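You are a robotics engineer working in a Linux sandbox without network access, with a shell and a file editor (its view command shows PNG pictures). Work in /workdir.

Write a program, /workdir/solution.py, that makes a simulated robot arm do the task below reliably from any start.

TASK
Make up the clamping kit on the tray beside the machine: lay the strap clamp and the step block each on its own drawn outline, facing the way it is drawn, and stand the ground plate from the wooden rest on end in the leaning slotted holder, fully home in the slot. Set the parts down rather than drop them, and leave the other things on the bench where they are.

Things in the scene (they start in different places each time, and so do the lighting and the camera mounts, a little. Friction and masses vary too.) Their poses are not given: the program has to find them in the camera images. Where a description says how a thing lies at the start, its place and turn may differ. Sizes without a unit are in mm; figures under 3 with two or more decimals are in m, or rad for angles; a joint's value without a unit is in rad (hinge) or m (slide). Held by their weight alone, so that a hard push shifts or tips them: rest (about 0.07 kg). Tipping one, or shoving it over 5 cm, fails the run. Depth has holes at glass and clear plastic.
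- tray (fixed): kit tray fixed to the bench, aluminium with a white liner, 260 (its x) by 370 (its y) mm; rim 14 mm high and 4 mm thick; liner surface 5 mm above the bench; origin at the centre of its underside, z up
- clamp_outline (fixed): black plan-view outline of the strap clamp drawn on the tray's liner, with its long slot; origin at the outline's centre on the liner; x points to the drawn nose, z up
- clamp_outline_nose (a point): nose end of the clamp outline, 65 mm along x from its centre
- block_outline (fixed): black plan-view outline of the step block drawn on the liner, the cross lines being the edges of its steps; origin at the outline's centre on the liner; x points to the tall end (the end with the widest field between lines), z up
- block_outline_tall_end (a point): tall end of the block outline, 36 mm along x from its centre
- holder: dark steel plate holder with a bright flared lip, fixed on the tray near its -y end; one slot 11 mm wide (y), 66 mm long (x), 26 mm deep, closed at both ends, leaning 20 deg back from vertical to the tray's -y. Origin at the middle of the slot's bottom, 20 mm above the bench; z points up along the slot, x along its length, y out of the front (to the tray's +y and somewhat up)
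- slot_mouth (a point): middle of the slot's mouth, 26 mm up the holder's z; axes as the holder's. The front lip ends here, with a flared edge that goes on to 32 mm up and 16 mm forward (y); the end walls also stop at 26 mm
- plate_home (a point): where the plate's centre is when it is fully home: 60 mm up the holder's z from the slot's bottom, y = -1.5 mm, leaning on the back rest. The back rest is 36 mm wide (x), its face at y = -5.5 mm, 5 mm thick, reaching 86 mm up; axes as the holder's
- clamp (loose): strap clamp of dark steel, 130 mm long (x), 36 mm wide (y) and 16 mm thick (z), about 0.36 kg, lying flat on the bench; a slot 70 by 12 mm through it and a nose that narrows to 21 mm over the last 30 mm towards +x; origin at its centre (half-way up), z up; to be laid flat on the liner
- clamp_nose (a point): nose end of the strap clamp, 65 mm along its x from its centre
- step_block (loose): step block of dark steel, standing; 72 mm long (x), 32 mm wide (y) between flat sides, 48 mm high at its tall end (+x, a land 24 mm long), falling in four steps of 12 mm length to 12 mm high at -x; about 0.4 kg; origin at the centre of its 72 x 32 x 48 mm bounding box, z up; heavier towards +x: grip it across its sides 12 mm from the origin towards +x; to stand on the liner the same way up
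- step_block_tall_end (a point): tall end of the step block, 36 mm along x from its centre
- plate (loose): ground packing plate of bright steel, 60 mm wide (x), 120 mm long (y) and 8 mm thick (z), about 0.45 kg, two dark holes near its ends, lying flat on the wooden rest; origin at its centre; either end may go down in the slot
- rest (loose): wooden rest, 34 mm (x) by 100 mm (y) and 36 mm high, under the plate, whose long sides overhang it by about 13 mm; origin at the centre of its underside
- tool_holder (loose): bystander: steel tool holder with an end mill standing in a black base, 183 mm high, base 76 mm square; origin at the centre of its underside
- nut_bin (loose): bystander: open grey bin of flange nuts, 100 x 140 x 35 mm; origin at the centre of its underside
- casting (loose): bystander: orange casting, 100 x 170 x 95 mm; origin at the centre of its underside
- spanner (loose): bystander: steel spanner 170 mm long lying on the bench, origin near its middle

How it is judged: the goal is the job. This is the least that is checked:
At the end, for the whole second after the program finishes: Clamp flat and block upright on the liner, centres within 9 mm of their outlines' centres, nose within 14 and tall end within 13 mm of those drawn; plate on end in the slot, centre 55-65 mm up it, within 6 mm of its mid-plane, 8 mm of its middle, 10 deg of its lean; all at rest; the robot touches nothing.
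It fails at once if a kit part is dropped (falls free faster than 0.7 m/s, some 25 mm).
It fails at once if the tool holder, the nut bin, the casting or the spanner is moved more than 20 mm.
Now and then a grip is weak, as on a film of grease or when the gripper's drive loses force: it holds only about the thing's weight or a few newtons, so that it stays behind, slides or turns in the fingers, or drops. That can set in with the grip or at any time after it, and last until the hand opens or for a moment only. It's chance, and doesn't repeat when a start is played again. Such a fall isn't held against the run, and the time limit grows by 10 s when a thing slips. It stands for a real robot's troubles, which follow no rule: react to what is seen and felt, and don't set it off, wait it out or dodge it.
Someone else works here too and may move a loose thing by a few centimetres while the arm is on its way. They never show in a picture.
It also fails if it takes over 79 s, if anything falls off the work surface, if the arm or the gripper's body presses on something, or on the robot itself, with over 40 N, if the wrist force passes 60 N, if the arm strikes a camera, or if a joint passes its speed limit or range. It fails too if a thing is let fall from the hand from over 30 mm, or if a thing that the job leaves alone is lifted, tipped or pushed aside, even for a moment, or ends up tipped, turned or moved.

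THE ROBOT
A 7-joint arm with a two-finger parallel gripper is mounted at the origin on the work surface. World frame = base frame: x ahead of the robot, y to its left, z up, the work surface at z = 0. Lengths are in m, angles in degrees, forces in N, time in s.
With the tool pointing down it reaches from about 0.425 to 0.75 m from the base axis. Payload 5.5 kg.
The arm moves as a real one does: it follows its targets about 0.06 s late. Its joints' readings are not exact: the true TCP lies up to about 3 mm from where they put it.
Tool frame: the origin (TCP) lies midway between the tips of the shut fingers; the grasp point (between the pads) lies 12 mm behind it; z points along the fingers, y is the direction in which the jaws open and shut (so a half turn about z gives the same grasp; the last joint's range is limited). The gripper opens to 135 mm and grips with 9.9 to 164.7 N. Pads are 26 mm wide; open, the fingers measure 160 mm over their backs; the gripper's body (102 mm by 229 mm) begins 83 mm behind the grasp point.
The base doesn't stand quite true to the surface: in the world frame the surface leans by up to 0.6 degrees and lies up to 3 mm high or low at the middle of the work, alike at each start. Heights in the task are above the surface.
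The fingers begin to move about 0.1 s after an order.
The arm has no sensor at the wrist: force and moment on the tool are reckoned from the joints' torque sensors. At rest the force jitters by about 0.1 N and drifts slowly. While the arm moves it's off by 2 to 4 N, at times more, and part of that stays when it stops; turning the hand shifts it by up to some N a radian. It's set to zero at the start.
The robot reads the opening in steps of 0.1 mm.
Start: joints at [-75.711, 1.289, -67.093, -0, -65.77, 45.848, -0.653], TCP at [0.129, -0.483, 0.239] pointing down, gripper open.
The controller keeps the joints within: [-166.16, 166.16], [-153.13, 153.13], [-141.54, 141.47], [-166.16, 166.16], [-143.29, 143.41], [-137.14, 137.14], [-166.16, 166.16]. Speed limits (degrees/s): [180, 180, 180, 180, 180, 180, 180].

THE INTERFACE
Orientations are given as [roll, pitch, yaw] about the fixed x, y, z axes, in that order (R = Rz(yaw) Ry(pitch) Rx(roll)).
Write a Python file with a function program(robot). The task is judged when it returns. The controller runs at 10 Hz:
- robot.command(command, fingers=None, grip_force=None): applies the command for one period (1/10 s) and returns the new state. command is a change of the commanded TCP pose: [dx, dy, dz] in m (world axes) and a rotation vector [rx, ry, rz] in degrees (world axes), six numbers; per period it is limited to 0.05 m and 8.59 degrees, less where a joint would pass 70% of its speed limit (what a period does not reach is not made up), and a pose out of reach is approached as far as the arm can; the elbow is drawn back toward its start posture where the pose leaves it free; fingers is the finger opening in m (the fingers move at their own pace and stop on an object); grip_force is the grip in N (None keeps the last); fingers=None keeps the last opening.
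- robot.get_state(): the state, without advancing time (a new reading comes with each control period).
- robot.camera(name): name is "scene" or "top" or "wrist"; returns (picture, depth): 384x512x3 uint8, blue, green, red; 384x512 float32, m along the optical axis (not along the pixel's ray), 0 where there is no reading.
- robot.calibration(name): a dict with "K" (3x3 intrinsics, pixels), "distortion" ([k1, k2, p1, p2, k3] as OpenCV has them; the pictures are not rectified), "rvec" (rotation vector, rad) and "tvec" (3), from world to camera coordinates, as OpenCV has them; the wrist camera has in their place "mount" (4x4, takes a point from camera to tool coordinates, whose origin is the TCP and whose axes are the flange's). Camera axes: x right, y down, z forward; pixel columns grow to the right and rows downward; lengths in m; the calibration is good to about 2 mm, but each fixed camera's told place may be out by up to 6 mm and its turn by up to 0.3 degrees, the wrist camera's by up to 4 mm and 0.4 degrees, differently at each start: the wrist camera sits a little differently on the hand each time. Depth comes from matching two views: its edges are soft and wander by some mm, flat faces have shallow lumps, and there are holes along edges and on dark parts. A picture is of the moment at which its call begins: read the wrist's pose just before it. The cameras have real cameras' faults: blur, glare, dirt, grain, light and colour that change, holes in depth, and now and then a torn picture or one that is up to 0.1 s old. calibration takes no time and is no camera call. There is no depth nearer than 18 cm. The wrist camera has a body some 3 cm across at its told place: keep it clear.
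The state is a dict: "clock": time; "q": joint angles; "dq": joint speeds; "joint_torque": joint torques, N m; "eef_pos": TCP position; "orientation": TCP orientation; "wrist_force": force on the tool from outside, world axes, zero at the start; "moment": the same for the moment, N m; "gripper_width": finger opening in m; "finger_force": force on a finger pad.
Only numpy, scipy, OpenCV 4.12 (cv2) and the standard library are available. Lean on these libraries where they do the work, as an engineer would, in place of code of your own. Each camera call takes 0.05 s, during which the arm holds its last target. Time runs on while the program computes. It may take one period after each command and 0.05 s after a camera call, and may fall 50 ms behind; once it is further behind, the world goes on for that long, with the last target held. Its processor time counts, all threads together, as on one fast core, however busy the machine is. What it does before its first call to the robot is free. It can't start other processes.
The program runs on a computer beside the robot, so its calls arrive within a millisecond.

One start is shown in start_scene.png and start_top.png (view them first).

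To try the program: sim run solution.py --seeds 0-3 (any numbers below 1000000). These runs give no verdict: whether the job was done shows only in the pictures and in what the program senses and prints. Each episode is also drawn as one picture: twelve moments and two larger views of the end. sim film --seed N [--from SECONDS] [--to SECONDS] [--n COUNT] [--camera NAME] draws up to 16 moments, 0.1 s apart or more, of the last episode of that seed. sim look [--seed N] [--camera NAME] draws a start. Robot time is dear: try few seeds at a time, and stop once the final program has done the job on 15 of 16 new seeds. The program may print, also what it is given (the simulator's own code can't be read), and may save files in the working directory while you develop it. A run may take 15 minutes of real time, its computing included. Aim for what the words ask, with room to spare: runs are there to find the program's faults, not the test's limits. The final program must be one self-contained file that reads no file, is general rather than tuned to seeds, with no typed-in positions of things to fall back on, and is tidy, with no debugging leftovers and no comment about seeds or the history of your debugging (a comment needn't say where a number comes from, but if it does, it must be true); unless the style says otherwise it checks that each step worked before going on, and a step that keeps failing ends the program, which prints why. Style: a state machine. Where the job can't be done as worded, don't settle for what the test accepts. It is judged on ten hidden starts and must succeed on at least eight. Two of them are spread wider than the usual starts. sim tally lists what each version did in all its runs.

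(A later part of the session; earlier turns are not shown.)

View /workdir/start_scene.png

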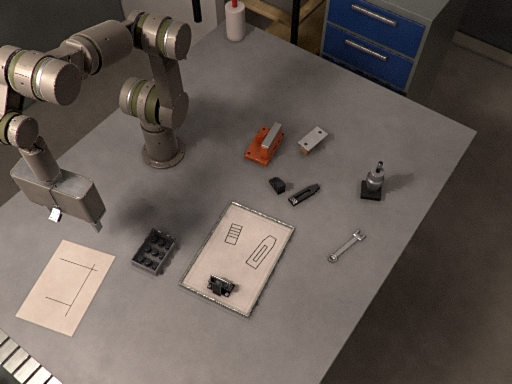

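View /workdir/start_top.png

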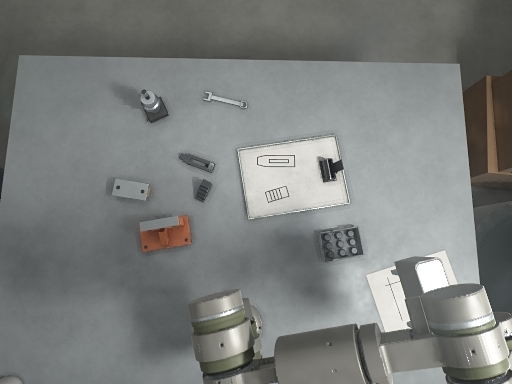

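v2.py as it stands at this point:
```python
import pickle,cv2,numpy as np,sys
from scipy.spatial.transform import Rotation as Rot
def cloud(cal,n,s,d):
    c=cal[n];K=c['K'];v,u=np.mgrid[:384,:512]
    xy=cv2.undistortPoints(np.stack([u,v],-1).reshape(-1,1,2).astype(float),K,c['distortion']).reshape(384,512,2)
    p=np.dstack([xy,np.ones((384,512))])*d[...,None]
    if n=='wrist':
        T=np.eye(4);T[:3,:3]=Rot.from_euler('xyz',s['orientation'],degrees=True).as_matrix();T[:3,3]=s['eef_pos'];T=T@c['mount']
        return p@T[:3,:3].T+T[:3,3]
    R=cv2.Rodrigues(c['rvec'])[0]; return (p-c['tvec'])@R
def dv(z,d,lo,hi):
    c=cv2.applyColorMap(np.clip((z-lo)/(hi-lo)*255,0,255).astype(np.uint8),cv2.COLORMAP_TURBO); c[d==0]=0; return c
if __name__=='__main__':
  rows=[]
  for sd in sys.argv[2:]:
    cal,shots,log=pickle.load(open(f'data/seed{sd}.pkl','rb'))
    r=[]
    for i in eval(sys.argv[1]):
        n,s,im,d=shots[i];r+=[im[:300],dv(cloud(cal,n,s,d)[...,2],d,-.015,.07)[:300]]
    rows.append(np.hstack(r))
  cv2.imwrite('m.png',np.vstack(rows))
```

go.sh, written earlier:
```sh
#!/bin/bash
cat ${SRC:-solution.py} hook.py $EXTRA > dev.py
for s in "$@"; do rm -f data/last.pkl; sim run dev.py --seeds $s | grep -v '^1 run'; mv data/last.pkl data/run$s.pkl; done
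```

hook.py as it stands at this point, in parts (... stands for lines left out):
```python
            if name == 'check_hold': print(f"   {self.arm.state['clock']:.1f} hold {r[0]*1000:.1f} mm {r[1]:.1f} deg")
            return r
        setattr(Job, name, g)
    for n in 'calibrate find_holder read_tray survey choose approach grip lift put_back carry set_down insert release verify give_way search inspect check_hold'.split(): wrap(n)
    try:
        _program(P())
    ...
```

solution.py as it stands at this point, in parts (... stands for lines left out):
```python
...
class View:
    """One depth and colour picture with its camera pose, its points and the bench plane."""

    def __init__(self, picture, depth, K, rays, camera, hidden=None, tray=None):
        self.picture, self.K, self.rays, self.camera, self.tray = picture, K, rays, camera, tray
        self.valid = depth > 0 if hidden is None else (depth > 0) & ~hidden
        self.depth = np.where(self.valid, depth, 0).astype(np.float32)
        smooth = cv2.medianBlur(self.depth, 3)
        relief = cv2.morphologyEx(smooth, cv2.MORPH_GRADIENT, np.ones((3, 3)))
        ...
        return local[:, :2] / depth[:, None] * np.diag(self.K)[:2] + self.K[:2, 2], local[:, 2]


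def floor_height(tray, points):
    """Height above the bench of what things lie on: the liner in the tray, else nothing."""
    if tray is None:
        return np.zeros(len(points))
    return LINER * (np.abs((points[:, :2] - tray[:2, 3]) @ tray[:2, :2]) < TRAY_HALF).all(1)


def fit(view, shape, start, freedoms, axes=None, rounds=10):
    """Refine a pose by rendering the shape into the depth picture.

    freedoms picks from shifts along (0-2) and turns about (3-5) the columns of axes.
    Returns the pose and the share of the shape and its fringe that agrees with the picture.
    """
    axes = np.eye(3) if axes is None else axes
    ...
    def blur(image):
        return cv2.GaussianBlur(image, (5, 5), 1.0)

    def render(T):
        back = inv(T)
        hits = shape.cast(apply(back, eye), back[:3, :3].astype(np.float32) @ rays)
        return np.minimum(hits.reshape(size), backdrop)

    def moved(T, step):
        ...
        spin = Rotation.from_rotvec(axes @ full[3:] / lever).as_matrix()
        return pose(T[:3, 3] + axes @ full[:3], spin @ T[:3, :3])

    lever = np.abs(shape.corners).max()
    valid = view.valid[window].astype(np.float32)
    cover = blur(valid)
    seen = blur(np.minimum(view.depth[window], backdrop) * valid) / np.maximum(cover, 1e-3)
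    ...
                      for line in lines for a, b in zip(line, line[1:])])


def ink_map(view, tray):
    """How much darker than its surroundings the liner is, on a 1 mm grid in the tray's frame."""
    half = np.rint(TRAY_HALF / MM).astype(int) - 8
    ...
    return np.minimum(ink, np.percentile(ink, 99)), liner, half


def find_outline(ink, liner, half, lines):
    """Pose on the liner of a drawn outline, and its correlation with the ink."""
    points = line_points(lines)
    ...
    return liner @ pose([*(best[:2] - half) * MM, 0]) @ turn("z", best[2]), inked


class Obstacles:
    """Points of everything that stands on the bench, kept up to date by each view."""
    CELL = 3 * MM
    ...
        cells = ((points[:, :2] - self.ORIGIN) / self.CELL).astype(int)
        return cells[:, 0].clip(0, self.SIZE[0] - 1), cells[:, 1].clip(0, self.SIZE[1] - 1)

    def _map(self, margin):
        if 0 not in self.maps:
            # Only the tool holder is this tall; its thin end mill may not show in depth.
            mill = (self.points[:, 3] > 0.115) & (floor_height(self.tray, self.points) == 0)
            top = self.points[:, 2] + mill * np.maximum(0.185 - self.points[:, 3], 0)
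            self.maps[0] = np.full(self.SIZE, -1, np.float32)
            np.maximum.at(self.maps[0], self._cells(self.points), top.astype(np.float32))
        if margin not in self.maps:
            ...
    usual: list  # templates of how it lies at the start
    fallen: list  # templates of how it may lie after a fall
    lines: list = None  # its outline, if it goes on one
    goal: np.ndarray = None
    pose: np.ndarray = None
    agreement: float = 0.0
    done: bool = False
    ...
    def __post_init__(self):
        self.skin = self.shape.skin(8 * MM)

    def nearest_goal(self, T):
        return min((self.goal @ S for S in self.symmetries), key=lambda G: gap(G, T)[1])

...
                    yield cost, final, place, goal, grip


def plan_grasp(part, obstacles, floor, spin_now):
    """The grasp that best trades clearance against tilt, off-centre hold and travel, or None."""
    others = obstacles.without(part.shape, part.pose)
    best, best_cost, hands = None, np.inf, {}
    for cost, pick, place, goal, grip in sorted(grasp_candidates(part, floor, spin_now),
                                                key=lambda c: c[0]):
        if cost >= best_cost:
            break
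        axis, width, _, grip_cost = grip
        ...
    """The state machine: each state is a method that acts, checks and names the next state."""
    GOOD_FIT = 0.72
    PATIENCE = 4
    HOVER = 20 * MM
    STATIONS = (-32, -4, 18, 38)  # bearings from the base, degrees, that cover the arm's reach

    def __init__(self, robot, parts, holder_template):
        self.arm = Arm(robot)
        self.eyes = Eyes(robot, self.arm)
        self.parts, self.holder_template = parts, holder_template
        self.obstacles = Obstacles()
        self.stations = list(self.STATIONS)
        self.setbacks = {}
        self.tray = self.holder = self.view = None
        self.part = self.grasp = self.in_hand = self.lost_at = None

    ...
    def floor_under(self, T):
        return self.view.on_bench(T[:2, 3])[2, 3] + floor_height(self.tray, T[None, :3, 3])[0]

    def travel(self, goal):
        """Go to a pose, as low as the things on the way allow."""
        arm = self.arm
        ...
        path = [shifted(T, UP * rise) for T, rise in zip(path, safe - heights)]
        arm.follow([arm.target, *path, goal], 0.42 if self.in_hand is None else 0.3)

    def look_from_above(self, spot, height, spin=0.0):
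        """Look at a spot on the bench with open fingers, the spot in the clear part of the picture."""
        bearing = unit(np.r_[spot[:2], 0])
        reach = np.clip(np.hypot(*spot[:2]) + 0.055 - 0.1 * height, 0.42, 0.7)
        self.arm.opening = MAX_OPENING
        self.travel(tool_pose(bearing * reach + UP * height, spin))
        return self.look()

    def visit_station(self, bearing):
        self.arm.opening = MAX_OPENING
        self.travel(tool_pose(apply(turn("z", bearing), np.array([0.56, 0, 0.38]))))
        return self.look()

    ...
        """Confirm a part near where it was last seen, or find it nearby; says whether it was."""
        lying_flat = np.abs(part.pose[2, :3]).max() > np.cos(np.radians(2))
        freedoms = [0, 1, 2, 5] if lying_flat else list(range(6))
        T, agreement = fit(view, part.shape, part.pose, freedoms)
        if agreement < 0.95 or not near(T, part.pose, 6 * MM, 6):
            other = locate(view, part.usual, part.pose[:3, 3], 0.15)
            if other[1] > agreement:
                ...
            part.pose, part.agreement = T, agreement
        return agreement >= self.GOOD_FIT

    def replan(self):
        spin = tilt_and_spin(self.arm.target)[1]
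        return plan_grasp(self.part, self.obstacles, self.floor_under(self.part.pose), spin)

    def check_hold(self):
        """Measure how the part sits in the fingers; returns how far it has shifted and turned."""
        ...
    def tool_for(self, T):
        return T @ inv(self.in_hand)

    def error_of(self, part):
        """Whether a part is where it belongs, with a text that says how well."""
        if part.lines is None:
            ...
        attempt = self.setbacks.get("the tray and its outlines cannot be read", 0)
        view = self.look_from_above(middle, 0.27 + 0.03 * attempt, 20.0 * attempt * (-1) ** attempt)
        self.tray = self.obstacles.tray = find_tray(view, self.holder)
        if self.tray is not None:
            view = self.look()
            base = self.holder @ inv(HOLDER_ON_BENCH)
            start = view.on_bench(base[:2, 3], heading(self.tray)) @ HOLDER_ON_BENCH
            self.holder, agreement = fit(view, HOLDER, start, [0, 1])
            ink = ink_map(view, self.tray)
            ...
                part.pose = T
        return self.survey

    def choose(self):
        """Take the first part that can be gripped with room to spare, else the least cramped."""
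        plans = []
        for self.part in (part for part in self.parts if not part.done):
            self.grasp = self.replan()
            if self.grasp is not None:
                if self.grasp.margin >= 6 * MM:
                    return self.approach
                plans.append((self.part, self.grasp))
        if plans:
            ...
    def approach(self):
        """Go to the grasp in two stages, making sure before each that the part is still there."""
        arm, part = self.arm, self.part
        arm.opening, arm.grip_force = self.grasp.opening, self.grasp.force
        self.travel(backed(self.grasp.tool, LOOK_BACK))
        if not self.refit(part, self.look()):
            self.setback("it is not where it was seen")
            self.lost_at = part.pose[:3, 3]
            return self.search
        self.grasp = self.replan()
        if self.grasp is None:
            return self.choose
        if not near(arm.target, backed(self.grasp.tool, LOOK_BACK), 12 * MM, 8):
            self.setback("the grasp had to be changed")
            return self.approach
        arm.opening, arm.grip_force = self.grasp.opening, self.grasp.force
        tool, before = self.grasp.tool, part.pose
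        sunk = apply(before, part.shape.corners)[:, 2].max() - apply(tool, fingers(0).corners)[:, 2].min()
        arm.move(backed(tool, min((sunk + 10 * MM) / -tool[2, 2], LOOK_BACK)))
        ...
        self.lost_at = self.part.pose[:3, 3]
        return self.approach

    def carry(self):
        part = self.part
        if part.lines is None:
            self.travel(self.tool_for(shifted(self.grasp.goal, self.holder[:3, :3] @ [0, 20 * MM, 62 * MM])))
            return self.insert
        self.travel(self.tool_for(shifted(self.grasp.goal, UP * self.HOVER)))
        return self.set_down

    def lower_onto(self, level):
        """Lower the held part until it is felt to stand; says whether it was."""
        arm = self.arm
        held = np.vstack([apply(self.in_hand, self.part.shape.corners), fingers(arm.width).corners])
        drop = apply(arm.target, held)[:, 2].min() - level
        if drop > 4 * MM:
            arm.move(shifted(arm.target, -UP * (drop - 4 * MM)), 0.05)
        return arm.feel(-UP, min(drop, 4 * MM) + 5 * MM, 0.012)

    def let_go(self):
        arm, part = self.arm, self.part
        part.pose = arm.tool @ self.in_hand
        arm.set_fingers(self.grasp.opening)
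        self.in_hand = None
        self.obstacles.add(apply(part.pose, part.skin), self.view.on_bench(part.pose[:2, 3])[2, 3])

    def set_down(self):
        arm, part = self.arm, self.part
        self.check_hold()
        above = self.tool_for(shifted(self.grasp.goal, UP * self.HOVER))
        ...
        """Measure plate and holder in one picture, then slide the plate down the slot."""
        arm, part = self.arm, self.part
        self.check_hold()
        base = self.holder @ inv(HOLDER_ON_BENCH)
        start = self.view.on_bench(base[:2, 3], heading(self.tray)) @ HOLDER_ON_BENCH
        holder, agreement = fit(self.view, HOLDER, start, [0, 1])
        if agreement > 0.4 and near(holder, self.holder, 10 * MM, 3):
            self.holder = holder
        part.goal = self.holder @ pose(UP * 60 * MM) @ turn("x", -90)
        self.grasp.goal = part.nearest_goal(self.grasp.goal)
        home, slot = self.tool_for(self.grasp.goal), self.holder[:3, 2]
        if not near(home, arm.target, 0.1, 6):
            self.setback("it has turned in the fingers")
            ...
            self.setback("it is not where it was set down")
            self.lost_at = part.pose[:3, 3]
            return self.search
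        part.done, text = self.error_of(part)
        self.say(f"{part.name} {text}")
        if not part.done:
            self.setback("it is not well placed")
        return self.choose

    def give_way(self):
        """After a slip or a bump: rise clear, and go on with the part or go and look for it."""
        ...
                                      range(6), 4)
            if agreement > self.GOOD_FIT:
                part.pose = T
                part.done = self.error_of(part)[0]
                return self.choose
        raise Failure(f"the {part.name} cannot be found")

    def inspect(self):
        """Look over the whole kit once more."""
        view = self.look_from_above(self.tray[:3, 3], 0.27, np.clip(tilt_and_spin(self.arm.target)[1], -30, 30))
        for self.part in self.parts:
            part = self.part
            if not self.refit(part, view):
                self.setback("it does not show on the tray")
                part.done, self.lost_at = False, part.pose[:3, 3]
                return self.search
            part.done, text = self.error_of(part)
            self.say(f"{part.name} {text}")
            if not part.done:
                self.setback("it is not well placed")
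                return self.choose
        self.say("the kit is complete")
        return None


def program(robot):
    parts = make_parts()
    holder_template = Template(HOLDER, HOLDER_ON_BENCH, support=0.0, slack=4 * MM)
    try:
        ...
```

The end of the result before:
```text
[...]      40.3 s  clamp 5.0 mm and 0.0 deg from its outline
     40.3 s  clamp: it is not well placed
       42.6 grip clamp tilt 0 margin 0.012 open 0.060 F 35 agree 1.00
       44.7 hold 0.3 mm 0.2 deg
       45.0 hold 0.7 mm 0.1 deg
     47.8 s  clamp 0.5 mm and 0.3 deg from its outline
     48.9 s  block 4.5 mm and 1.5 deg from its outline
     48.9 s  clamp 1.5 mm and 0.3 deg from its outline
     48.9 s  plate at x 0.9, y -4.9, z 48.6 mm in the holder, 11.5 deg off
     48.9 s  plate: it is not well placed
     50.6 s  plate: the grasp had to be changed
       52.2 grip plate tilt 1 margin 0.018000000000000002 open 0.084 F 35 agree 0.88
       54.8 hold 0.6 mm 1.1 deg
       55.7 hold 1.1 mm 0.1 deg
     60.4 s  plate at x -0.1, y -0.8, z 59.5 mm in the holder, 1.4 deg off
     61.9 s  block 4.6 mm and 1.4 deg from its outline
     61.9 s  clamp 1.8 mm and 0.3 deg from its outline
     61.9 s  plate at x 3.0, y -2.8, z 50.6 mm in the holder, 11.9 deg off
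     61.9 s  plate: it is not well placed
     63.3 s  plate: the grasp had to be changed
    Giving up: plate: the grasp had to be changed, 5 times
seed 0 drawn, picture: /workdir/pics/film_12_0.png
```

```bash
cd /workdir; cat > sh.py <<'E'
import pickle,sys,cv2,numpy as np
from v2 import cloud,dv
r=pickle.load(open(f'data/run{sys.argv[1]}.pkl','rb'));t0,t1=map(float,sys.argv[2:4])
o=[]
for i,(n,s,im,d) in enumerate(r['shots']):
    if n=='wrist' and t0<=s['clock']<=t1:
        a=im[:290].copy();cv2.putText(a,f"{i} {s['clock']:.1f}",(5,20),0,.7,(0,0,255),2)
        o.append(a)
        if len(sys.argv)>4: o.append(dv(cloud(r,n,s,d)[...,2],d,-.01,.12)[:290])
while len(o)%4:o.append(o[0]*0)
cv2.imwrite('m.png',np.vstack([np.hstack(o[i:i+4]) for i in range(0,len(o),4)]))
E
python3 sh.py 0 0 49.5
```

View /workdir/m.png

View /workdir/pics/film_12_0.png

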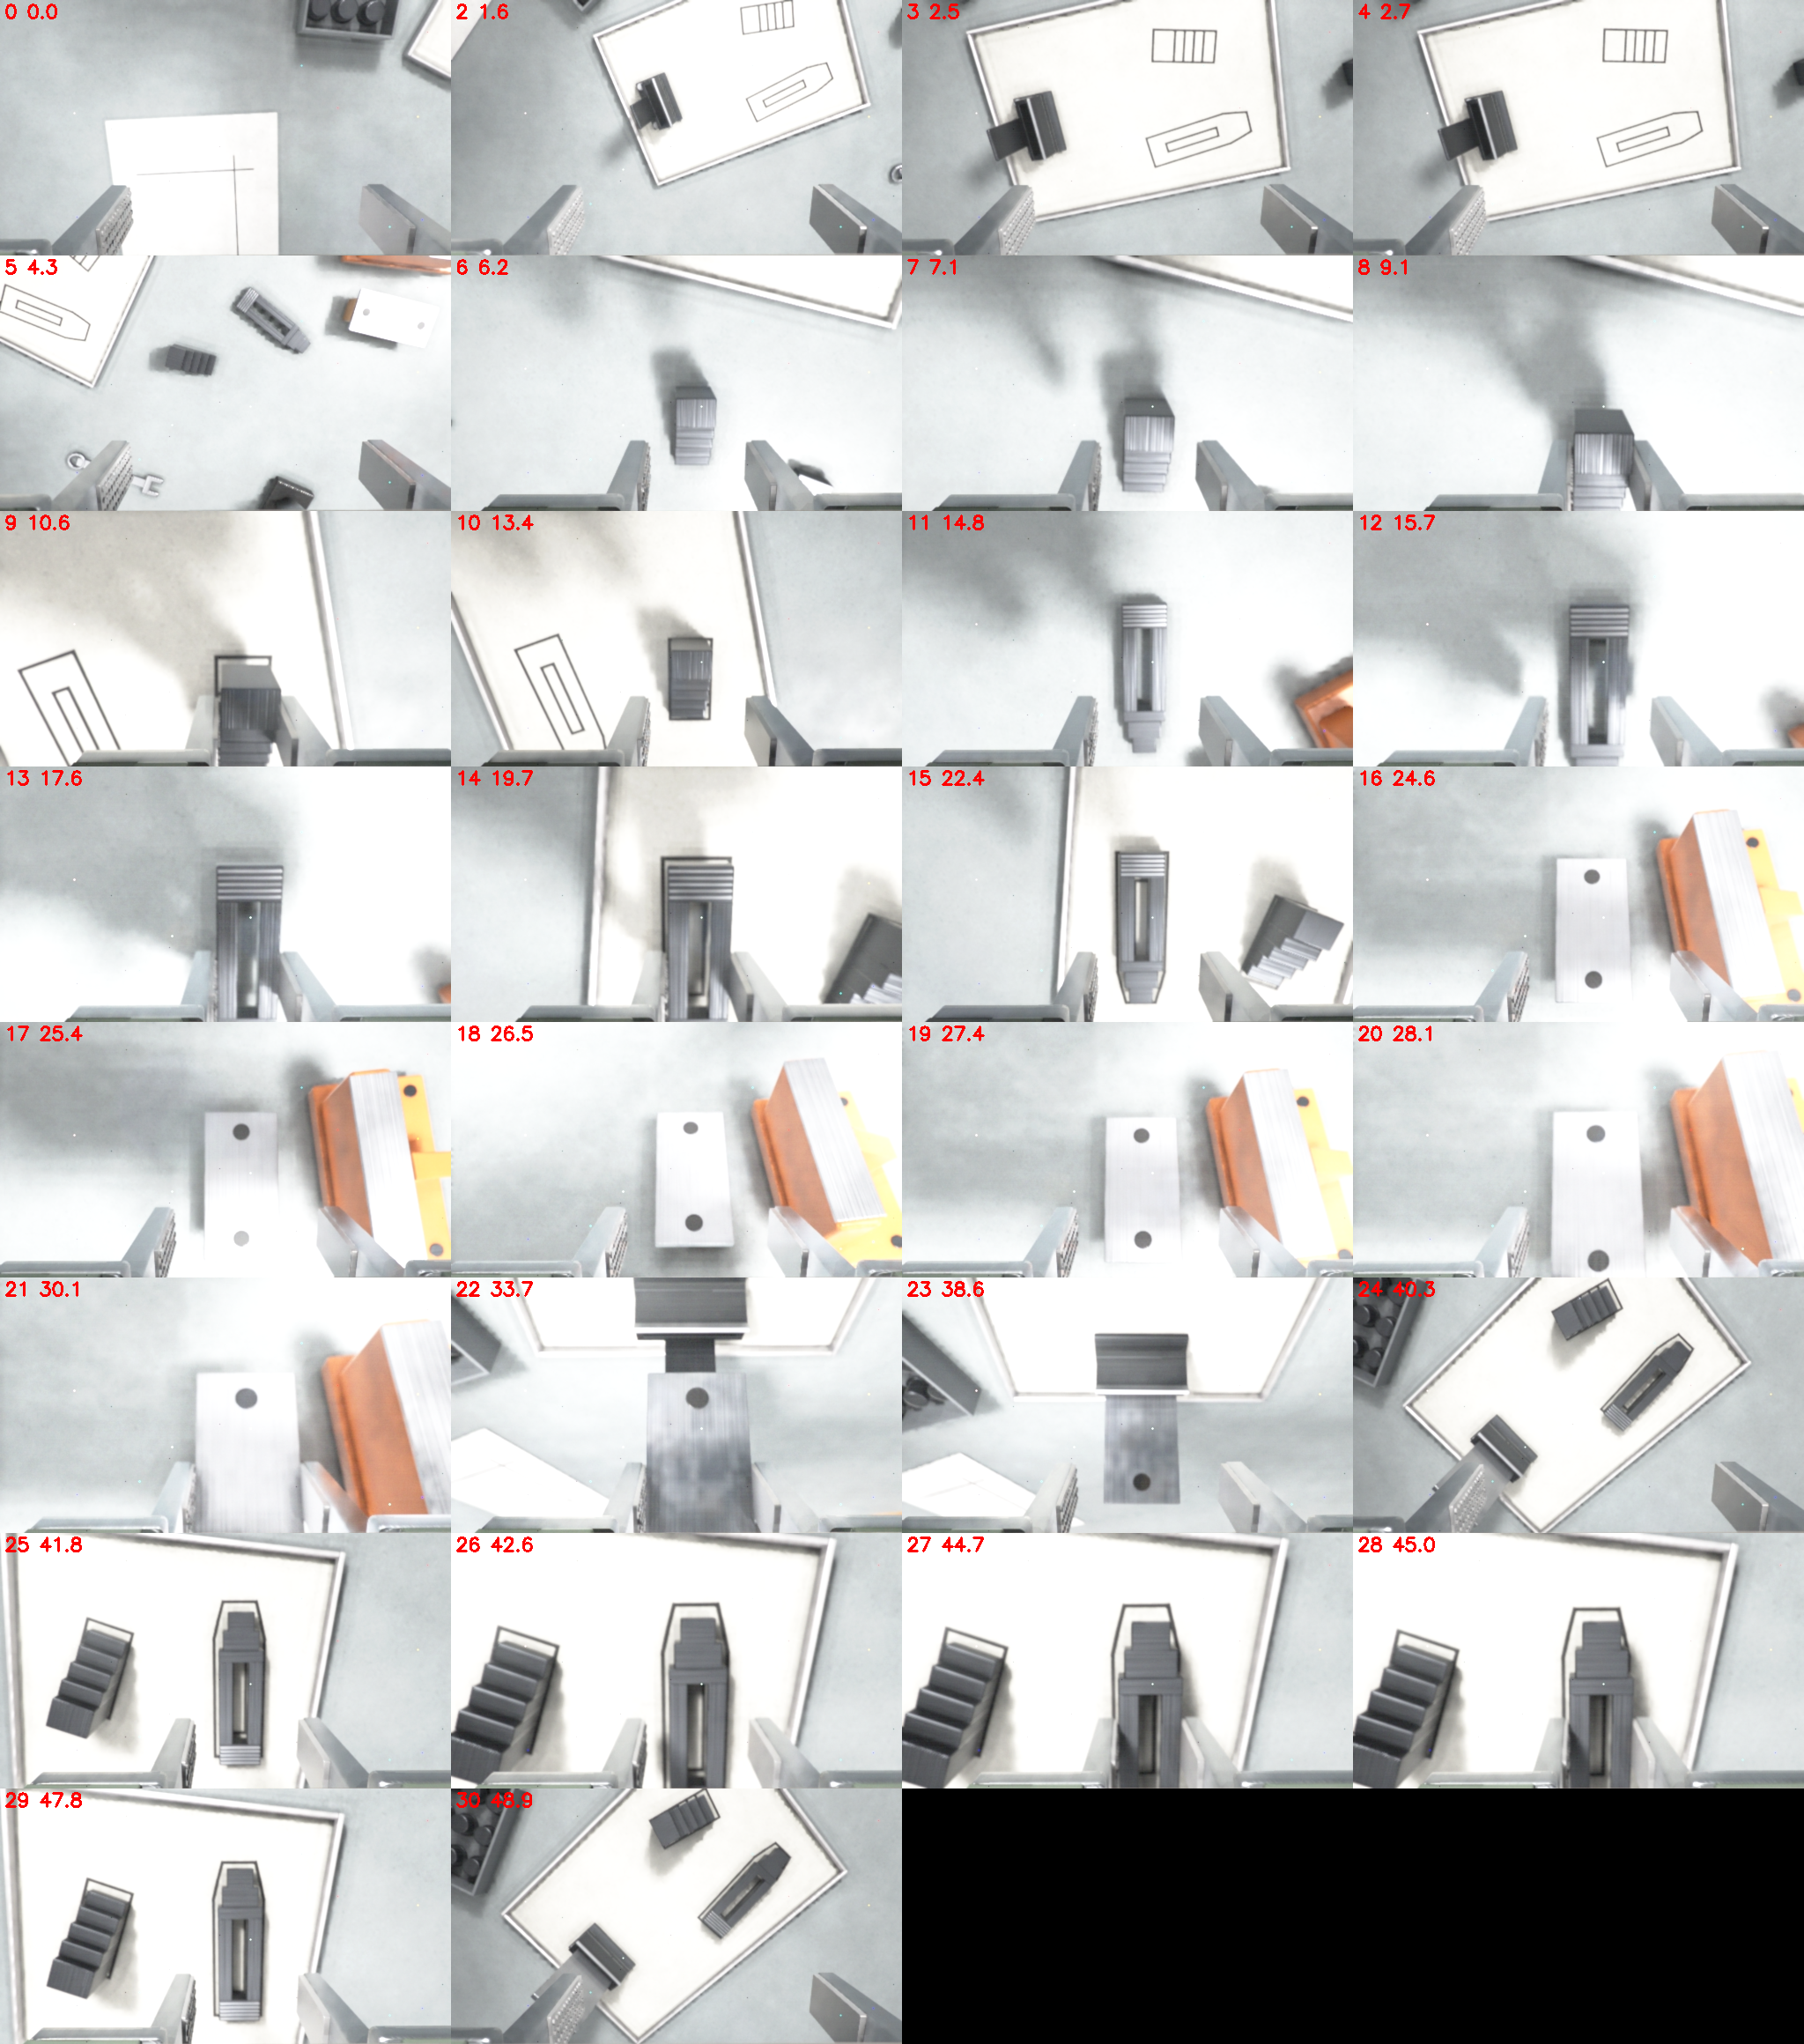

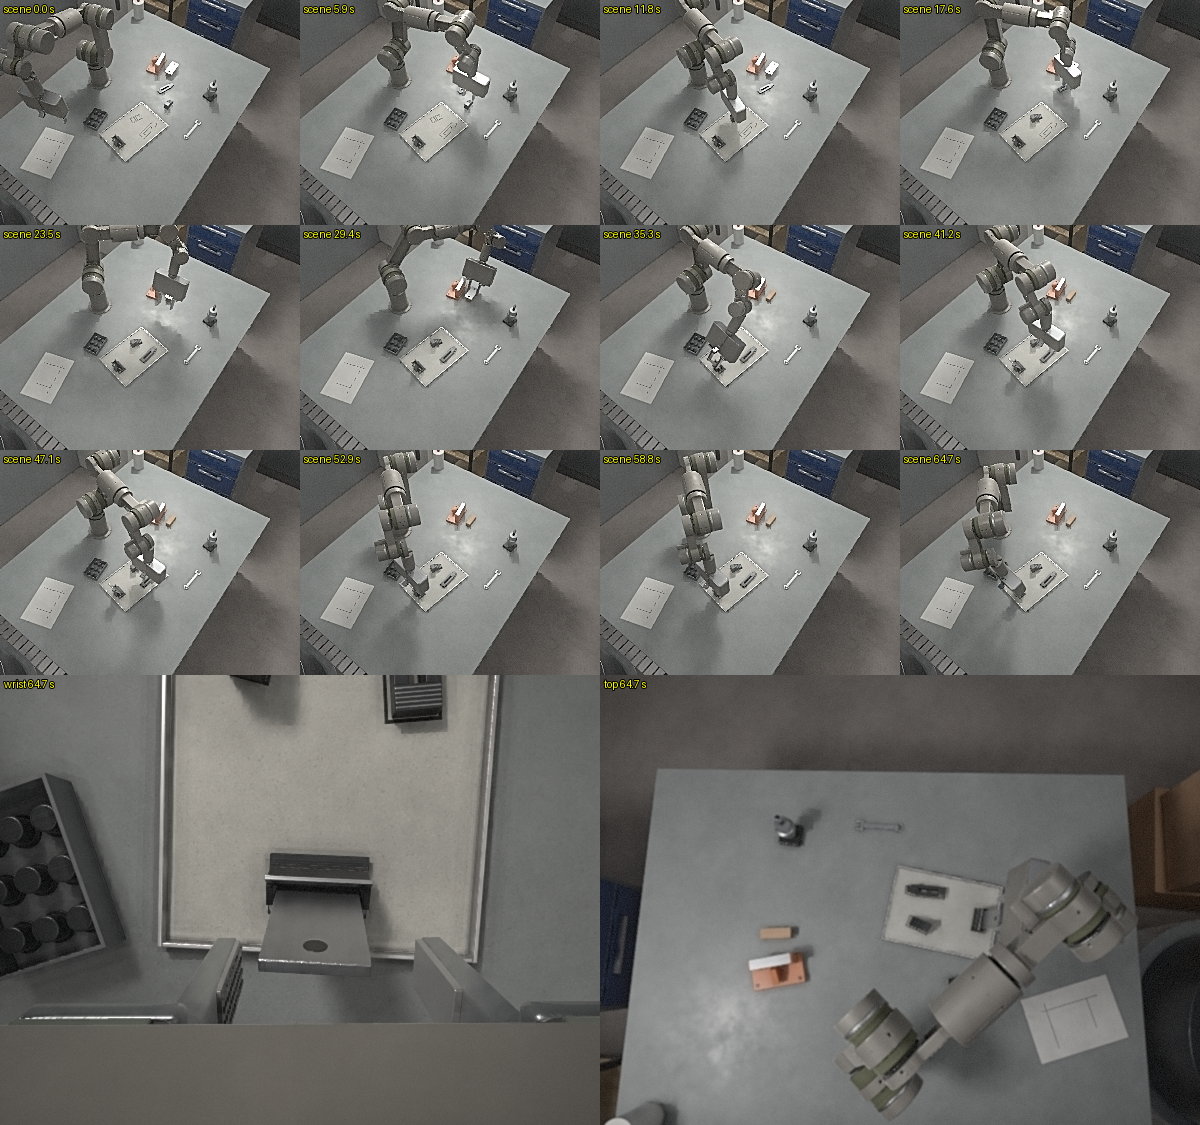

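```bash
cd /workdir; cat > ed.py <<'E'
import sys
def edit(pairs,fn='solution.py'):
    s=open(fn).read()
    for a,b in pairs:
        if isinstance(a,tuple):
            i=s.index(a[0]);j=s.index(a[1],i);s=s[:i]+b+s[j:]
        else:
            assert s.count(a)==1,(s.count(a),a);s=s.replace(a,b)
    open(fn,'w').write(s)
E
python3 - <<'E'
from ed import edit
edit([
("def fit(view, shape, start, freedoms, axes=None, rounds=10):","def fit(view, shape, start, freedoms, axes=None, rounds=10, scenery=()):"),
("""    Returns the pose and the share""","""    scenery lists the (shape, pose) of things that may hide it.
    Returns the pose and the share"""),
("""    def render(T):
        back = inv(T)
        hits = shape.cast(apply(back, eye), back[:3, :3].astype(np.float32) @ rays)
""","""    def render(T, thing=shape):
        back = inv(T)
        hits = thing.cast(apply(back, eye), back[:3, :3].astype(np.float32) @ rays)
"""),
("""    lever = np.abs(shape.corners).max()
""","""    for thing, T in scenery:
        backdrop = render(T, thing)
    lever = np.abs(shape.corners).max()
"""),
(("def find_outline(","class Obstacles"),'''class Drawing:
    """How much darker than its surroundings the liner is, on a 1 mm grid over the tray."""
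    HALF = np.rint(TRAY_HALF / MM).astype(int) - 8

    def __init__(self, view, tray):
        y, x = np.mgrid[-self.HALF[1]:self.HALF[1] + 1, -self.HALF[0]:self.HALF[0] + 1] * MM
        self.liner = view.on_bench(tray[:2, 3], heading(tray)) @ pose(UP * LINER)
        pixels = view.project(apply(self.liner, np.c_[x.ravel(), y.ravel(), np.zeros(x.size)]))[0]
        pixels = pixels.reshape(*x.shape, 2).astype(np.float32)
        grey = cv2.cvtColor(view.picture, cv2.COLOR_BGR2GRAY).astype(np.float32)
        grey = cv2.GaussianBlur(cv2.remap(grey, pixels, None, cv2.INTER_LINEAR), (0, 0), 0.7)
        paper = cv2.morphologyEx(grey, cv2.MORPH_CLOSE, np.ones((9, 9)))
        raised = view.hidden | (view.valid & (view.height > LINER + 5 * MM))
        covered = cv2.remap(raised.astype(np.uint8), pixels, None, cv2.INTER_NEAREST, borderValue=1)
        self.bare = (cv2.dilate(covered, np.ones((7, 7))) == 0).astype(np.float32)
        ink = (paper - grey) / (paper + 5) * self.bare
        self.ink = cv2.GaussianBlur(np.minimum(ink, np.percentile(ink, 99.5)), (0, 0), 1.0)

    @staticmethod
    def _placed(points, p):
        return points @ turn("z", p[2])[:2, :2].T + p[:2]

    def _sample(self, image, points, p):
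        return ndimage.map_coordinates(image, self._placed(points, p).T[::-1], order=1)

    def _refine(self, points, starts):
        """The outline's pose, and the share of its visible length that is inked."""
        runs = [optimize.minimize(lambda p: -self._sample(self.ink, points, p).mean(), start,
                                  method="Nelder-Mead",
                                  options=dict(initial_simplex=[start, *(start + 1.5 * np.eye(3))],
                                               xatol=0.05)) for start in starts]
        best = min(runs, key=lambda run: run.fun).x
        T = self.liner @ pose([*(best[:2] - self.HALF) * MM, 0]) @ turn("z", best[2])
        along = self._sample(self.ink, points, best)[self._sample(self.bare, points, best) > 0.9]
        if len(along) < 0.6 * len(points):
            return T, 0.0
        grain = np.median(self.ink[self.bare > 0])
        return T, np.mean(along > max(0.35 * np.percentile(along, 70), 2 * grain))

    def find(self, lines):
        """Search the whole liner for an outline."""
        points = line_points(lines)
        reach = int(np.linalg.norm(points, axis=1).max() / 2) + 5
        small = cv2.GaussianBlur(self.ink, (0, 0), 1.7)[::2, ::2]
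        small = cv2.copyMakeBorder(small, reach, reach, reach, reach, cv2.BORDER_CONSTANT)
        guesses = []
        for yaw in range(0, 360, 5):
            template = np.zeros((2 * reach + 1,) * 2, np.float32)
            x, y = np.rint(self._placed(points, (0, 0, yaw)) / 2 + reach).astype(int).T
            template[y, x] = 1
            template = cv2.GaussianBlur(template, (0, 0), 1.0) - cv2.GaussianBlur(template, (0, 0), 2.7)
            _, peak, _, spot = cv2.minMaxLoc(cv2.matchTemplate(small, template, cv2.TM_CCORR))
            guesses.append((peak, 2 * spot[0], 2 * spot[1], yaw))
        best = np.array(max(guesses)[1:], float)
        return self._refine(points, [best, best + [0, 0, 180]])

    def find_near(self, lines, T):
        """Find again an outline whose pose is known to within a few mm."""
        points, local = line_points(lines), inv(self.liner) @ T
        starts = np.r_[local[:2, 3] / MM + self.HALF, heading(local)]
        starts = starts + np.mgrid[-6:7:2, -6:7:2, :1].reshape(3, -1).T
        return self._refine(points, [max(starts, key=lambda p: self._sample(self.ink, points, p).sum())])


'''),
(("def ink_map(","class Drawing"),""),
("camera, hidden=None, tray=None):","camera, hidden, tray=None):"),
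("        self.valid = depth > 0 if hidden is None else (depth > 0) & ~hidden\n","        self.hidden, self.valid = hidden, (depth > 0) & ~hidden\n"),
("""    goal: np.ndarray = None
    pose:""","""    goal: np.ndarray = None  # where it belongs, as last measured
    overview_goal: np.ndarray = None  # the same, as measured from above the tray
    pose:"""),
("def plan_grasp(part, obstacles, floor, spin_now):","def plan_grasp(part, obstacles, floor, spin_now, favourite=None):"),
("""    for cost, pick, place, goal, grip in sorted(grasp_candidates(part, floor, spin_now),
                                                key=lambda c: c[0]):
""","""    candidates = [(cost - 1.2 * (favourite is not None and near(pick, favourite, 6 * MM, 6)), pick, *rest)
                  for cost, pick, *rest in grasp_candidates(part, floor, spin_now)]
    for cost, pick, place, goal, grip in sorted(candidates, key=lambda c: c[0]):
"""),
(("    def look_from_above(","    def visit_station"),'''    def look_from_above(self, spot, height, spin=0.0):
        """Look at a spot with open fingers, leaning outwards if it is too far to stand over."""
        outward = unit(np.r_[spot[:2], 0])
        wanted = np.hypot(*spot[:2]) + 0.055 - 0.1 * height
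        reach = np.clip(wanted, 0.42, 0.76 - 0.4 * height)
        lean = np.arctan2(max(wanted - reach, 0), height - min(spot[2], height / 2))
        self.arm.opening = MAX_OPENING
        self.travel(tool_pose(outward * reach + UP * height, spin, lean * np.cross(outward, UP)))
        return self.look()

'''),
("        T, agreement = fit(view, part.shape, part.pose, freedoms)\n","        T, agreement = fit(view, part.shape, part.pose, freedoms, scenery=[(HOLDER, self.holder)])\n"),
("""    def replan(self):
        spin = tilt_and_spin(self.arm.target)[1]
        return plan_grasp(self.part, self.obstacles, self.floor_under(self.part.pose), spin)
""","""    def replan(self, favourite=None):
        spin = tilt_and_spin(self.arm.target)[1]
        return plan_grasp(self.part, self.obstacles, self.floor_under(self.part.pose), spin, favourite)

    def refit_holder(self, view, scenery=()):
        \"\"\"Measure the holder afresh, standing square on the tray; says whether that worked.\"\"\"
        base = self.holder @ inv(HOLDER_ON_BENCH)
        start = view.on_bench(base[:2, 3], heading(self.tray)) @ HOLDER_ON_BENCH
        T, agreement = fit(view, HOLDER, start, [0, 1], rounds=15, scenery=scenery)
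        if agreement < self.GOOD_FIT or not near(T, start, 12 * MM, 1):
            return False
        self.holder = T
        self.plate.goal = T @ pose(UP * 60 * MM) @ turn("x", -90)
        return True

    def turned_hover(self):
        return self.grasp.goal
""".split("    def turned_hover")[0].rstrip()+"\n"),
("        self.parts, self.holder_template = parts, holder_template\n","        self.parts, self.holder_template = parts, holder_template\n        self.plate = next(part for part in parts if part.lines is None)\n"),
("self.tray = self.holder = self.view = None","self.tray = self.holder = self.view = self.overview = None"),
(("    def error_of(","    # States."),'''    def is_placed(self, part, tolerance=4 * MM):
        """Whether a part is where it belongs; reports how well."""
        goal = part.nearest_goal(part.pose)
        angle = gap(part.pose, goal)[1]
        if part is self.plate:
            x, y, z = (part.pose - goal)[:3, 3] @ self.holder[:3, :3]
            self.say(f"plate is {x / MM:.1f} along, {y / MM:.1f} across, {z / MM:.1f} mm up the slot "
                     f"and {angle:.1f} deg from home")
            return abs(x) < tolerance + 2 * MM and max(abs(y), z) < tolerance and z > -0.02 and angle < 8
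        distance = np.linalg.norm((part.pose - goal)[:2, 3])
        self.say(f"{part.name} is {distance / MM:.1f} mm and {angle:.1f} deg from its outline")
        return distance < tolerance and angle < 4.5

'''),
(("        if self.tray is not None:\n            view = self.look()","    def choose("),'''        if self.tray is not None and self.refit_holder(self.look()):
            drawing, readings = Drawing(self.view, self.tray), []
            for part in self.parts:
                if part.lines is not None:
                    outline, inked = drawing.find(part.lines)
                    part.goal = part.standing_on(outline)
                    readings.append(inked)
                part.overview_goal = part.goal
            if min(readings) > 0.85:
                self.overview = self.arm.target
                bearing = np.degrees(np.arctan2(self.tray[1, 3], self.tray[0, 3]))
                self.stations = [b for b in self.stations if b > bearing + 20]
                return self.survey
        self.setback("the tray and its outlines cannot be read")
        return self.read_tray

    def survey(self):
        """Look along the rest of the bench for the parts, and closely at anything tall."""
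        while self.stations:
            view = self.visit_station(self.stations.pop(0))
            for part in self.parts:
                if part.agreement < 0.95:
                    T, agreement = locate(view, part.usual)
                    if agreement > max(part.agreement, self.GOOD_FIT):
                        part.pose, part.agreement = T, agreement
        for part in self.parts:
            if part.pose is None:
                self.setback(f"the {part.name} does not show on the bench")
                self.stations = [b + 5 + 6 * sum(self.setbacks.values()) for b in self.STATIONS[::-1]]
                return self.survey
        tall = self.obstacles.points[self.obstacles.tall(), :3]
        if len(tall):
            self.look_from_above(np.median(tall, axis=0), 0.33)
        return self.choose

'''),
("""    def nearest_goal(self, T):""","""    def standing_on(self, outline):
        return outline @ pose(-UP * self.shape.corners[:, 2].min())

    def nearest_goal(self, T):"""),
("""    def _map(self, margin):
        if 0 not in self.maps:
            # Only the tool holder is this tall; its thin end mill may not show in depth.
            mill = (self.points[:, 3] > 0.115) & (floor_height(self.tray, self.points) == 0)
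            top = self.points[:, 2] + mill * np.maximum(0.185 - self.points[:, 3], 0)
""","""    def tall(self):
        \"\"\"Which points are high up on the tool holder, the only tall thing off the tray.\"\"\"
        return (self.points[:, 3] > 0.115) & (floor_height(self.tray, self.points, 0.03) == 0)

    def _map(self, margin):
        if 0 not in self.maps:
            # The thin end mill may not show in depth, so the tool holder gets its full height.
            top = self.points[:, 2] + self.tall() * np.maximum(0.185 - self.points[:, 3], 0)
"""),
("def floor_height(tray, points):","def floor_height(tray, points, border=0.0):"),
("@ tray[:2, :2]) < TRAY_HALF).all(1)","@ tray[:2, :2]) < TRAY_HALF + border).all(1)"),
("""        arm.opening, arm.grip_force = self.grasp.opening, self.grasp.force
        self.travel(backed(self.grasp.tool, LOOK_BACK))
""","""        arm.opening, before = self.grasp.opening, part.pose
        self.travel(backed(self.grasp.tool, LOOK_BACK))
"""),
("""        self.grasp = self.replan()
        if self.grasp is None:
            return self.choose
""","""        self.grasp = self.replan(shifted(self.grasp.tool, (part.pose - before)[:3, 3]))
        if self.grasp is None:
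            return self.choose
"""),
(("    def carry(","    def lower_onto"),'''    def carry(self):
        """Take the part to where the camera sees both it and the place it is to go."""
        goal = self.grasp.goal
        if self.part is self.plate:
            self.travel(self.tool_for(shifted(goal, self.holder[:3, :3] @ [0, 25 * MM, 58 * MM])))
            return self.insert
        above = self.tool_for(shifted(goal, UP * 30 * MM))
        options = [shifted(above, side * 70 * MM * above[:3, 1]) for side in (-1, 1)]
        options = [shifted(T, UP * self.rise_needed(T, self.moving_points())) for T in options]
        self.travel(min(options, key=lambda T: 10 * T[2, 3] + gap(T, self.arm.target)[0] + (not reachable(T))))
        return self.aim

    def aim(self):
        """Read the outline again from close by, which takes the arm's own errors out."""
        part = self.part
        self.check_hold()
        outline, inked = Drawing(self.view, self.tray).find_near(part.lines, part.overview_goal)
        if inked > 0.85 and near(part.standing_on(outline), part.overview_goal, 12 * MM, 3):
            part.goal = part.standing_on(outline)
        else:
            self.say(f"{part.name}: its outline is unclear from here, so the first reading stands")
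        self.grasp.goal = part.nearest_goal(self.grasp.goal)
        self.travel(self.tool_for(shifted(self.grasp.goal, UP * self.HOVER)))
        return self.set_down

'''),
(("    def travel(","    def look_from_above"),'''    def moving_points(self):
        """Points of the hand and of what it holds, in the tool frame."""
        points = hand_points(max(self.arm.width, self.arm.opening))
        if self.in_hand is None:
            return points
        return np.vstack([points, apply(self.in_hand, self.part.skin)])

    def rise_needed(self, T, points):
        points = apply(T, points)
        return max(self.CLEARANCE - min(self.obstacles.headroom(points, self.CLEARANCE), points[:, 2].min()), 0)

    def travel(self, goal):
        """Go to a pose, as low as the things on the way allow."""
        arm, points = self.arm, self.moving_points()
        distance, angle = gap(arm.target, goal)
        path = between(arm.target, goal, int(max(distance / 0.02, angle / 6)) + 3)
        heights = np.array([T[2, 3] for T in path])
        safe = upper_hull(heights + [self.rise_needed(T, points) for T in path])
        path = [shifted(T, UP * rise) for T, rise in zip(path, safe - heights)]
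        arm.follow([arm.target, *path, goal], 0.42 if self.in_hand is None else 0.3)

'''),
("    HOVER = 20 * MM\n","    HOVER = 20 * MM\n    CLEARANCE = 18 * MM\n"),
(("        base = self.holder @ inv(HOLDER_ON_BENCH)\n        start = self.view","        self.grasp.goal = part.nearest_goal(self.grasp.goal)\n        home"),'''        if not self.refit_holder(self.view, [(PLATE, arm.tool @ self.in_hand)]):
            self.say("the holder is unclear from here, so the first reading stands")
'''),
("""        part.done, text = self.error_of(part)
        self.say(f"{part.name} {text}")
        if not part.done:
            self.setback("it is not well placed")
        return self.choose
""","""        part.done = self.is_placed(part)
        if not part.done:
            self.setback("it is not well placed")
        return self.choose
"""),
("part.done = self.error_of(part)[0]","part.done = self.is_placed(part)"),
(("    def inspect(","def program"),'''    def inspect(self):
        """Check the whole kit from the pose in which the tray was read, so that errors cancel."""
        self.arm.opening = MAX_OPENING
        self.travel(self.overview)
        view = self.look()
        self.holder = self.plate.overview_goal @ turn("x", 90) @ pose(-UP * 60 * MM)
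        for self.part in self.parts:
            part = self.part
            part.goal = part.overview_goal
            part.pose = part.nearest_goal(part.pose)
            part.done = self.refit(part, view) and self.is_placed(part, 6 * MM)
            if not part.done:
                self.setback("it is no longer in its place")
                self.lost_at = part.pose[:3, 3]
                return self.search
        self.say("the kit is complete")
        return None


'''),
])
E
sed -i 's/carry set_down/carry aim set_down/' hook.py; ./go.sh 0 3 13
```

```text
seed 0: ran (44.7 s, 0.3 s of it while the program computed)
  peaks (forces smoothed over 0.04 s; joint_speed as a share of its limit): {'wrist_N': 18.87, 'joint_speed': 0.54}
  printed:
       9.5 grip block tilt 0 margin 0.018000000000000002 open 0.056 F 35 agree 1.00
       11.5 hold 0.6 mm 0.7 deg
       13.0 hold 0.5 mm 0.8 deg
     13.0 s  block: its outline is unclear from here, so the first reading stands
       14.0 hold 0.5 mm 0.7 deg
     16.6 s  block is 0.9 mm and 1.0 deg from its outline
     18.2 s  clamp: the grasp had to be changed
       19.8 grip clamp tilt 10 margin 0.006 open 0.060 F 35 agree 1.00
       21.8 hold 0.1 mm 0.5 deg
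       24.0 hold 0.3 mm 0.0 deg
     24.0 s  clamp: its outline is unclear from here, so the first reading stands
       25.0 hold 0.3 mm 0.1 deg
     27.7 s  clamp is 0.7 mm and 0.4 deg from its outline
       30.9 grip plate tilt 30 margin 0.006 open 0.084 F 35 agree 1.00
       32.9 hold 0.5 mm 0.1 deg
       36.4 hold 1.5 mm 0.0 deg
     41.2 s  plate is 0.9 along, -1.3 across, 0.2 mm up the slot and 0.6 deg from home
     43.3 s  block is 4.1 mm and 0.4 deg from its outline
     43.3 s  clamp is 2.2 mm and 0.1 deg from its outline
     43.3 s  plate is 1.5 along, -1.0 across, -0.4 mm up the slot and 0.9 deg from home
     43.3 s  the kit is complete
seed 0 drawn, picture: /workdir/pics/film_13_0.png
seed 3: ran (59.87 s, 0.42 s of it while the program computed)
  peaks (forces smoothed over 0.04 s; joint_speed as a share of its limit): {'wrist_N': 31.31, 'joint_speed': 0.7}; upsets: ['clamp was moved 25 mm at 9.7 s']
  printed:
       11.5 grip block tilt 0 margin 0.018000000000000002 open 0.056 F 35 agree 1.00
       13.4 hold 0.4 mm 0.6 deg
       15.2 hold 0.2 mm 0.2 deg
     15.2 s  block: its outline is unclear from here, so the first reading stands
       16.1 hold 0.0 mm 0.1 deg
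     18.9 s  block is 0.4 mm and 0.7 deg from its outline
     20.8 s  clamp: the grasp had to be changed
       22.3 grip clamp tilt 0 margin 0.012 open 0.048 F 35 agree 1.00
     23.8 s  clamp: the part slipped out of the fingers
     25.6 s  clamp is 378.5 mm and 51.6 deg from its outline
       27.7 grip clamp tilt 0 margin 0.012 open 0.048 F 35 agree 1.00
       29.5 hold 0.1 mm 0.2 deg
       32.0 hold 0.5 mm 0.0 deg
       32.9 hold 0.1 mm 0.0 deg
     35.7 s  clamp is 1.0 mm and 0.4 deg from its outline
       39.1 grip plate tilt 40 margin 0.006 open 0.084 F 35 agree 1.00
       41.1 hold 1.6 mm 0.5 deg
       44.7 hold 0.9 mm 0.1 deg
     46.0 s  plate: it catches on its way into the slot
       47.4 hold 0.7 mm 0.0 deg
     48.8 s  plate: it catches on its way into the slot
     49.5 s  plate: the hand bumped into something
     50.0 s  plate: the hand bumped into something
       51.5 hold 0.8 mm 6.0 deg
     56.5 s  plate is 1.2 along, -0.8 across, -0.8 mm up the slot and 0.2 deg from home
     58.5 s  block is 3.5 mm and 0.6 deg from its outline
     58.5 s  clamp is 1.6 mm and 0.1 deg from its outline
     58.5 s  plate is 1.2 along, -1.8 across, -0.7 mm up the slot and 0.7 deg from home
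     58.5 s  the kit is complete
seed 3 drawn, picture: /workdir/pics/film_14_3.png
seed 13: ran (54.92 s, 0.77 s of it while the program computed)
  peaks (forces smoothed over 0.04 s; joint_speed as a share of its limit): {'wrist_N': 18.77, 'joint_speed': 0.6}; upsets: ['clamp was moved 32 mm at 7.4 s']
  printed:
       9.6 grip block tilt 0 margin 0.018000000000000002 open 0.056 F 35 agree 1.00
       11.5 hold 0.6 mm 0.0 deg
       13.1 hold 0.1 mm 0.1 deg
       14.0 hold 0.1 mm 0.1 deg
     16.8 s  block is 0.7 mm and 1.1 deg from its outline
       19.6 grip plate tilt 50 margin 0.012 open 0.084 F 35 agree 1.00
     21.5 s  plate: the part slipped out of the fingers
     24.9 s  plate is -79.2 along, 619.7 across, -265.6 mm up the slot and 71.4 deg from home
       28.4 grip plate tilt 40 margin 0.006 open 0.084 F 35 agree 1.00
       30.5 hold 0.5 mm 0.0 deg
       33.8 hold 1.2 mm 0.1 deg
     38.5 s  plate is 0.8 along, -0.8 across, -1.6 mm up the slot and 1.6 deg from home
     41.3 s  clamp: the grasp had to be changed
       43.1 grip clamp tilt 10 margin 0.012 open 0.060 F 35 agree 1.00
       45.1 hold 0.2 mm 0.2 deg
       47.4 hold 0.5 mm 0.1 deg
     47.4 s  clamp: its outline is unclear from here, so the first reading stands
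       48.4 hold 0.1 mm 0.1 deg
     51.3 s  clamp is 0.9 mm and 0.5 deg from its outline
     53.5 s  block is 1.1 mm and 1.0 deg from its outline
     53.5 s  clamp is 1.0 mm and 0.2 deg from its outline
     53.5 s  plate is 0.4 along, -1.0 across, -1.0 mm up the slot and 1.6 deg from home
     53.5 s  the kit is complete
seed 13 drawn, picture: /workdir/pics/film_15_13.png
```

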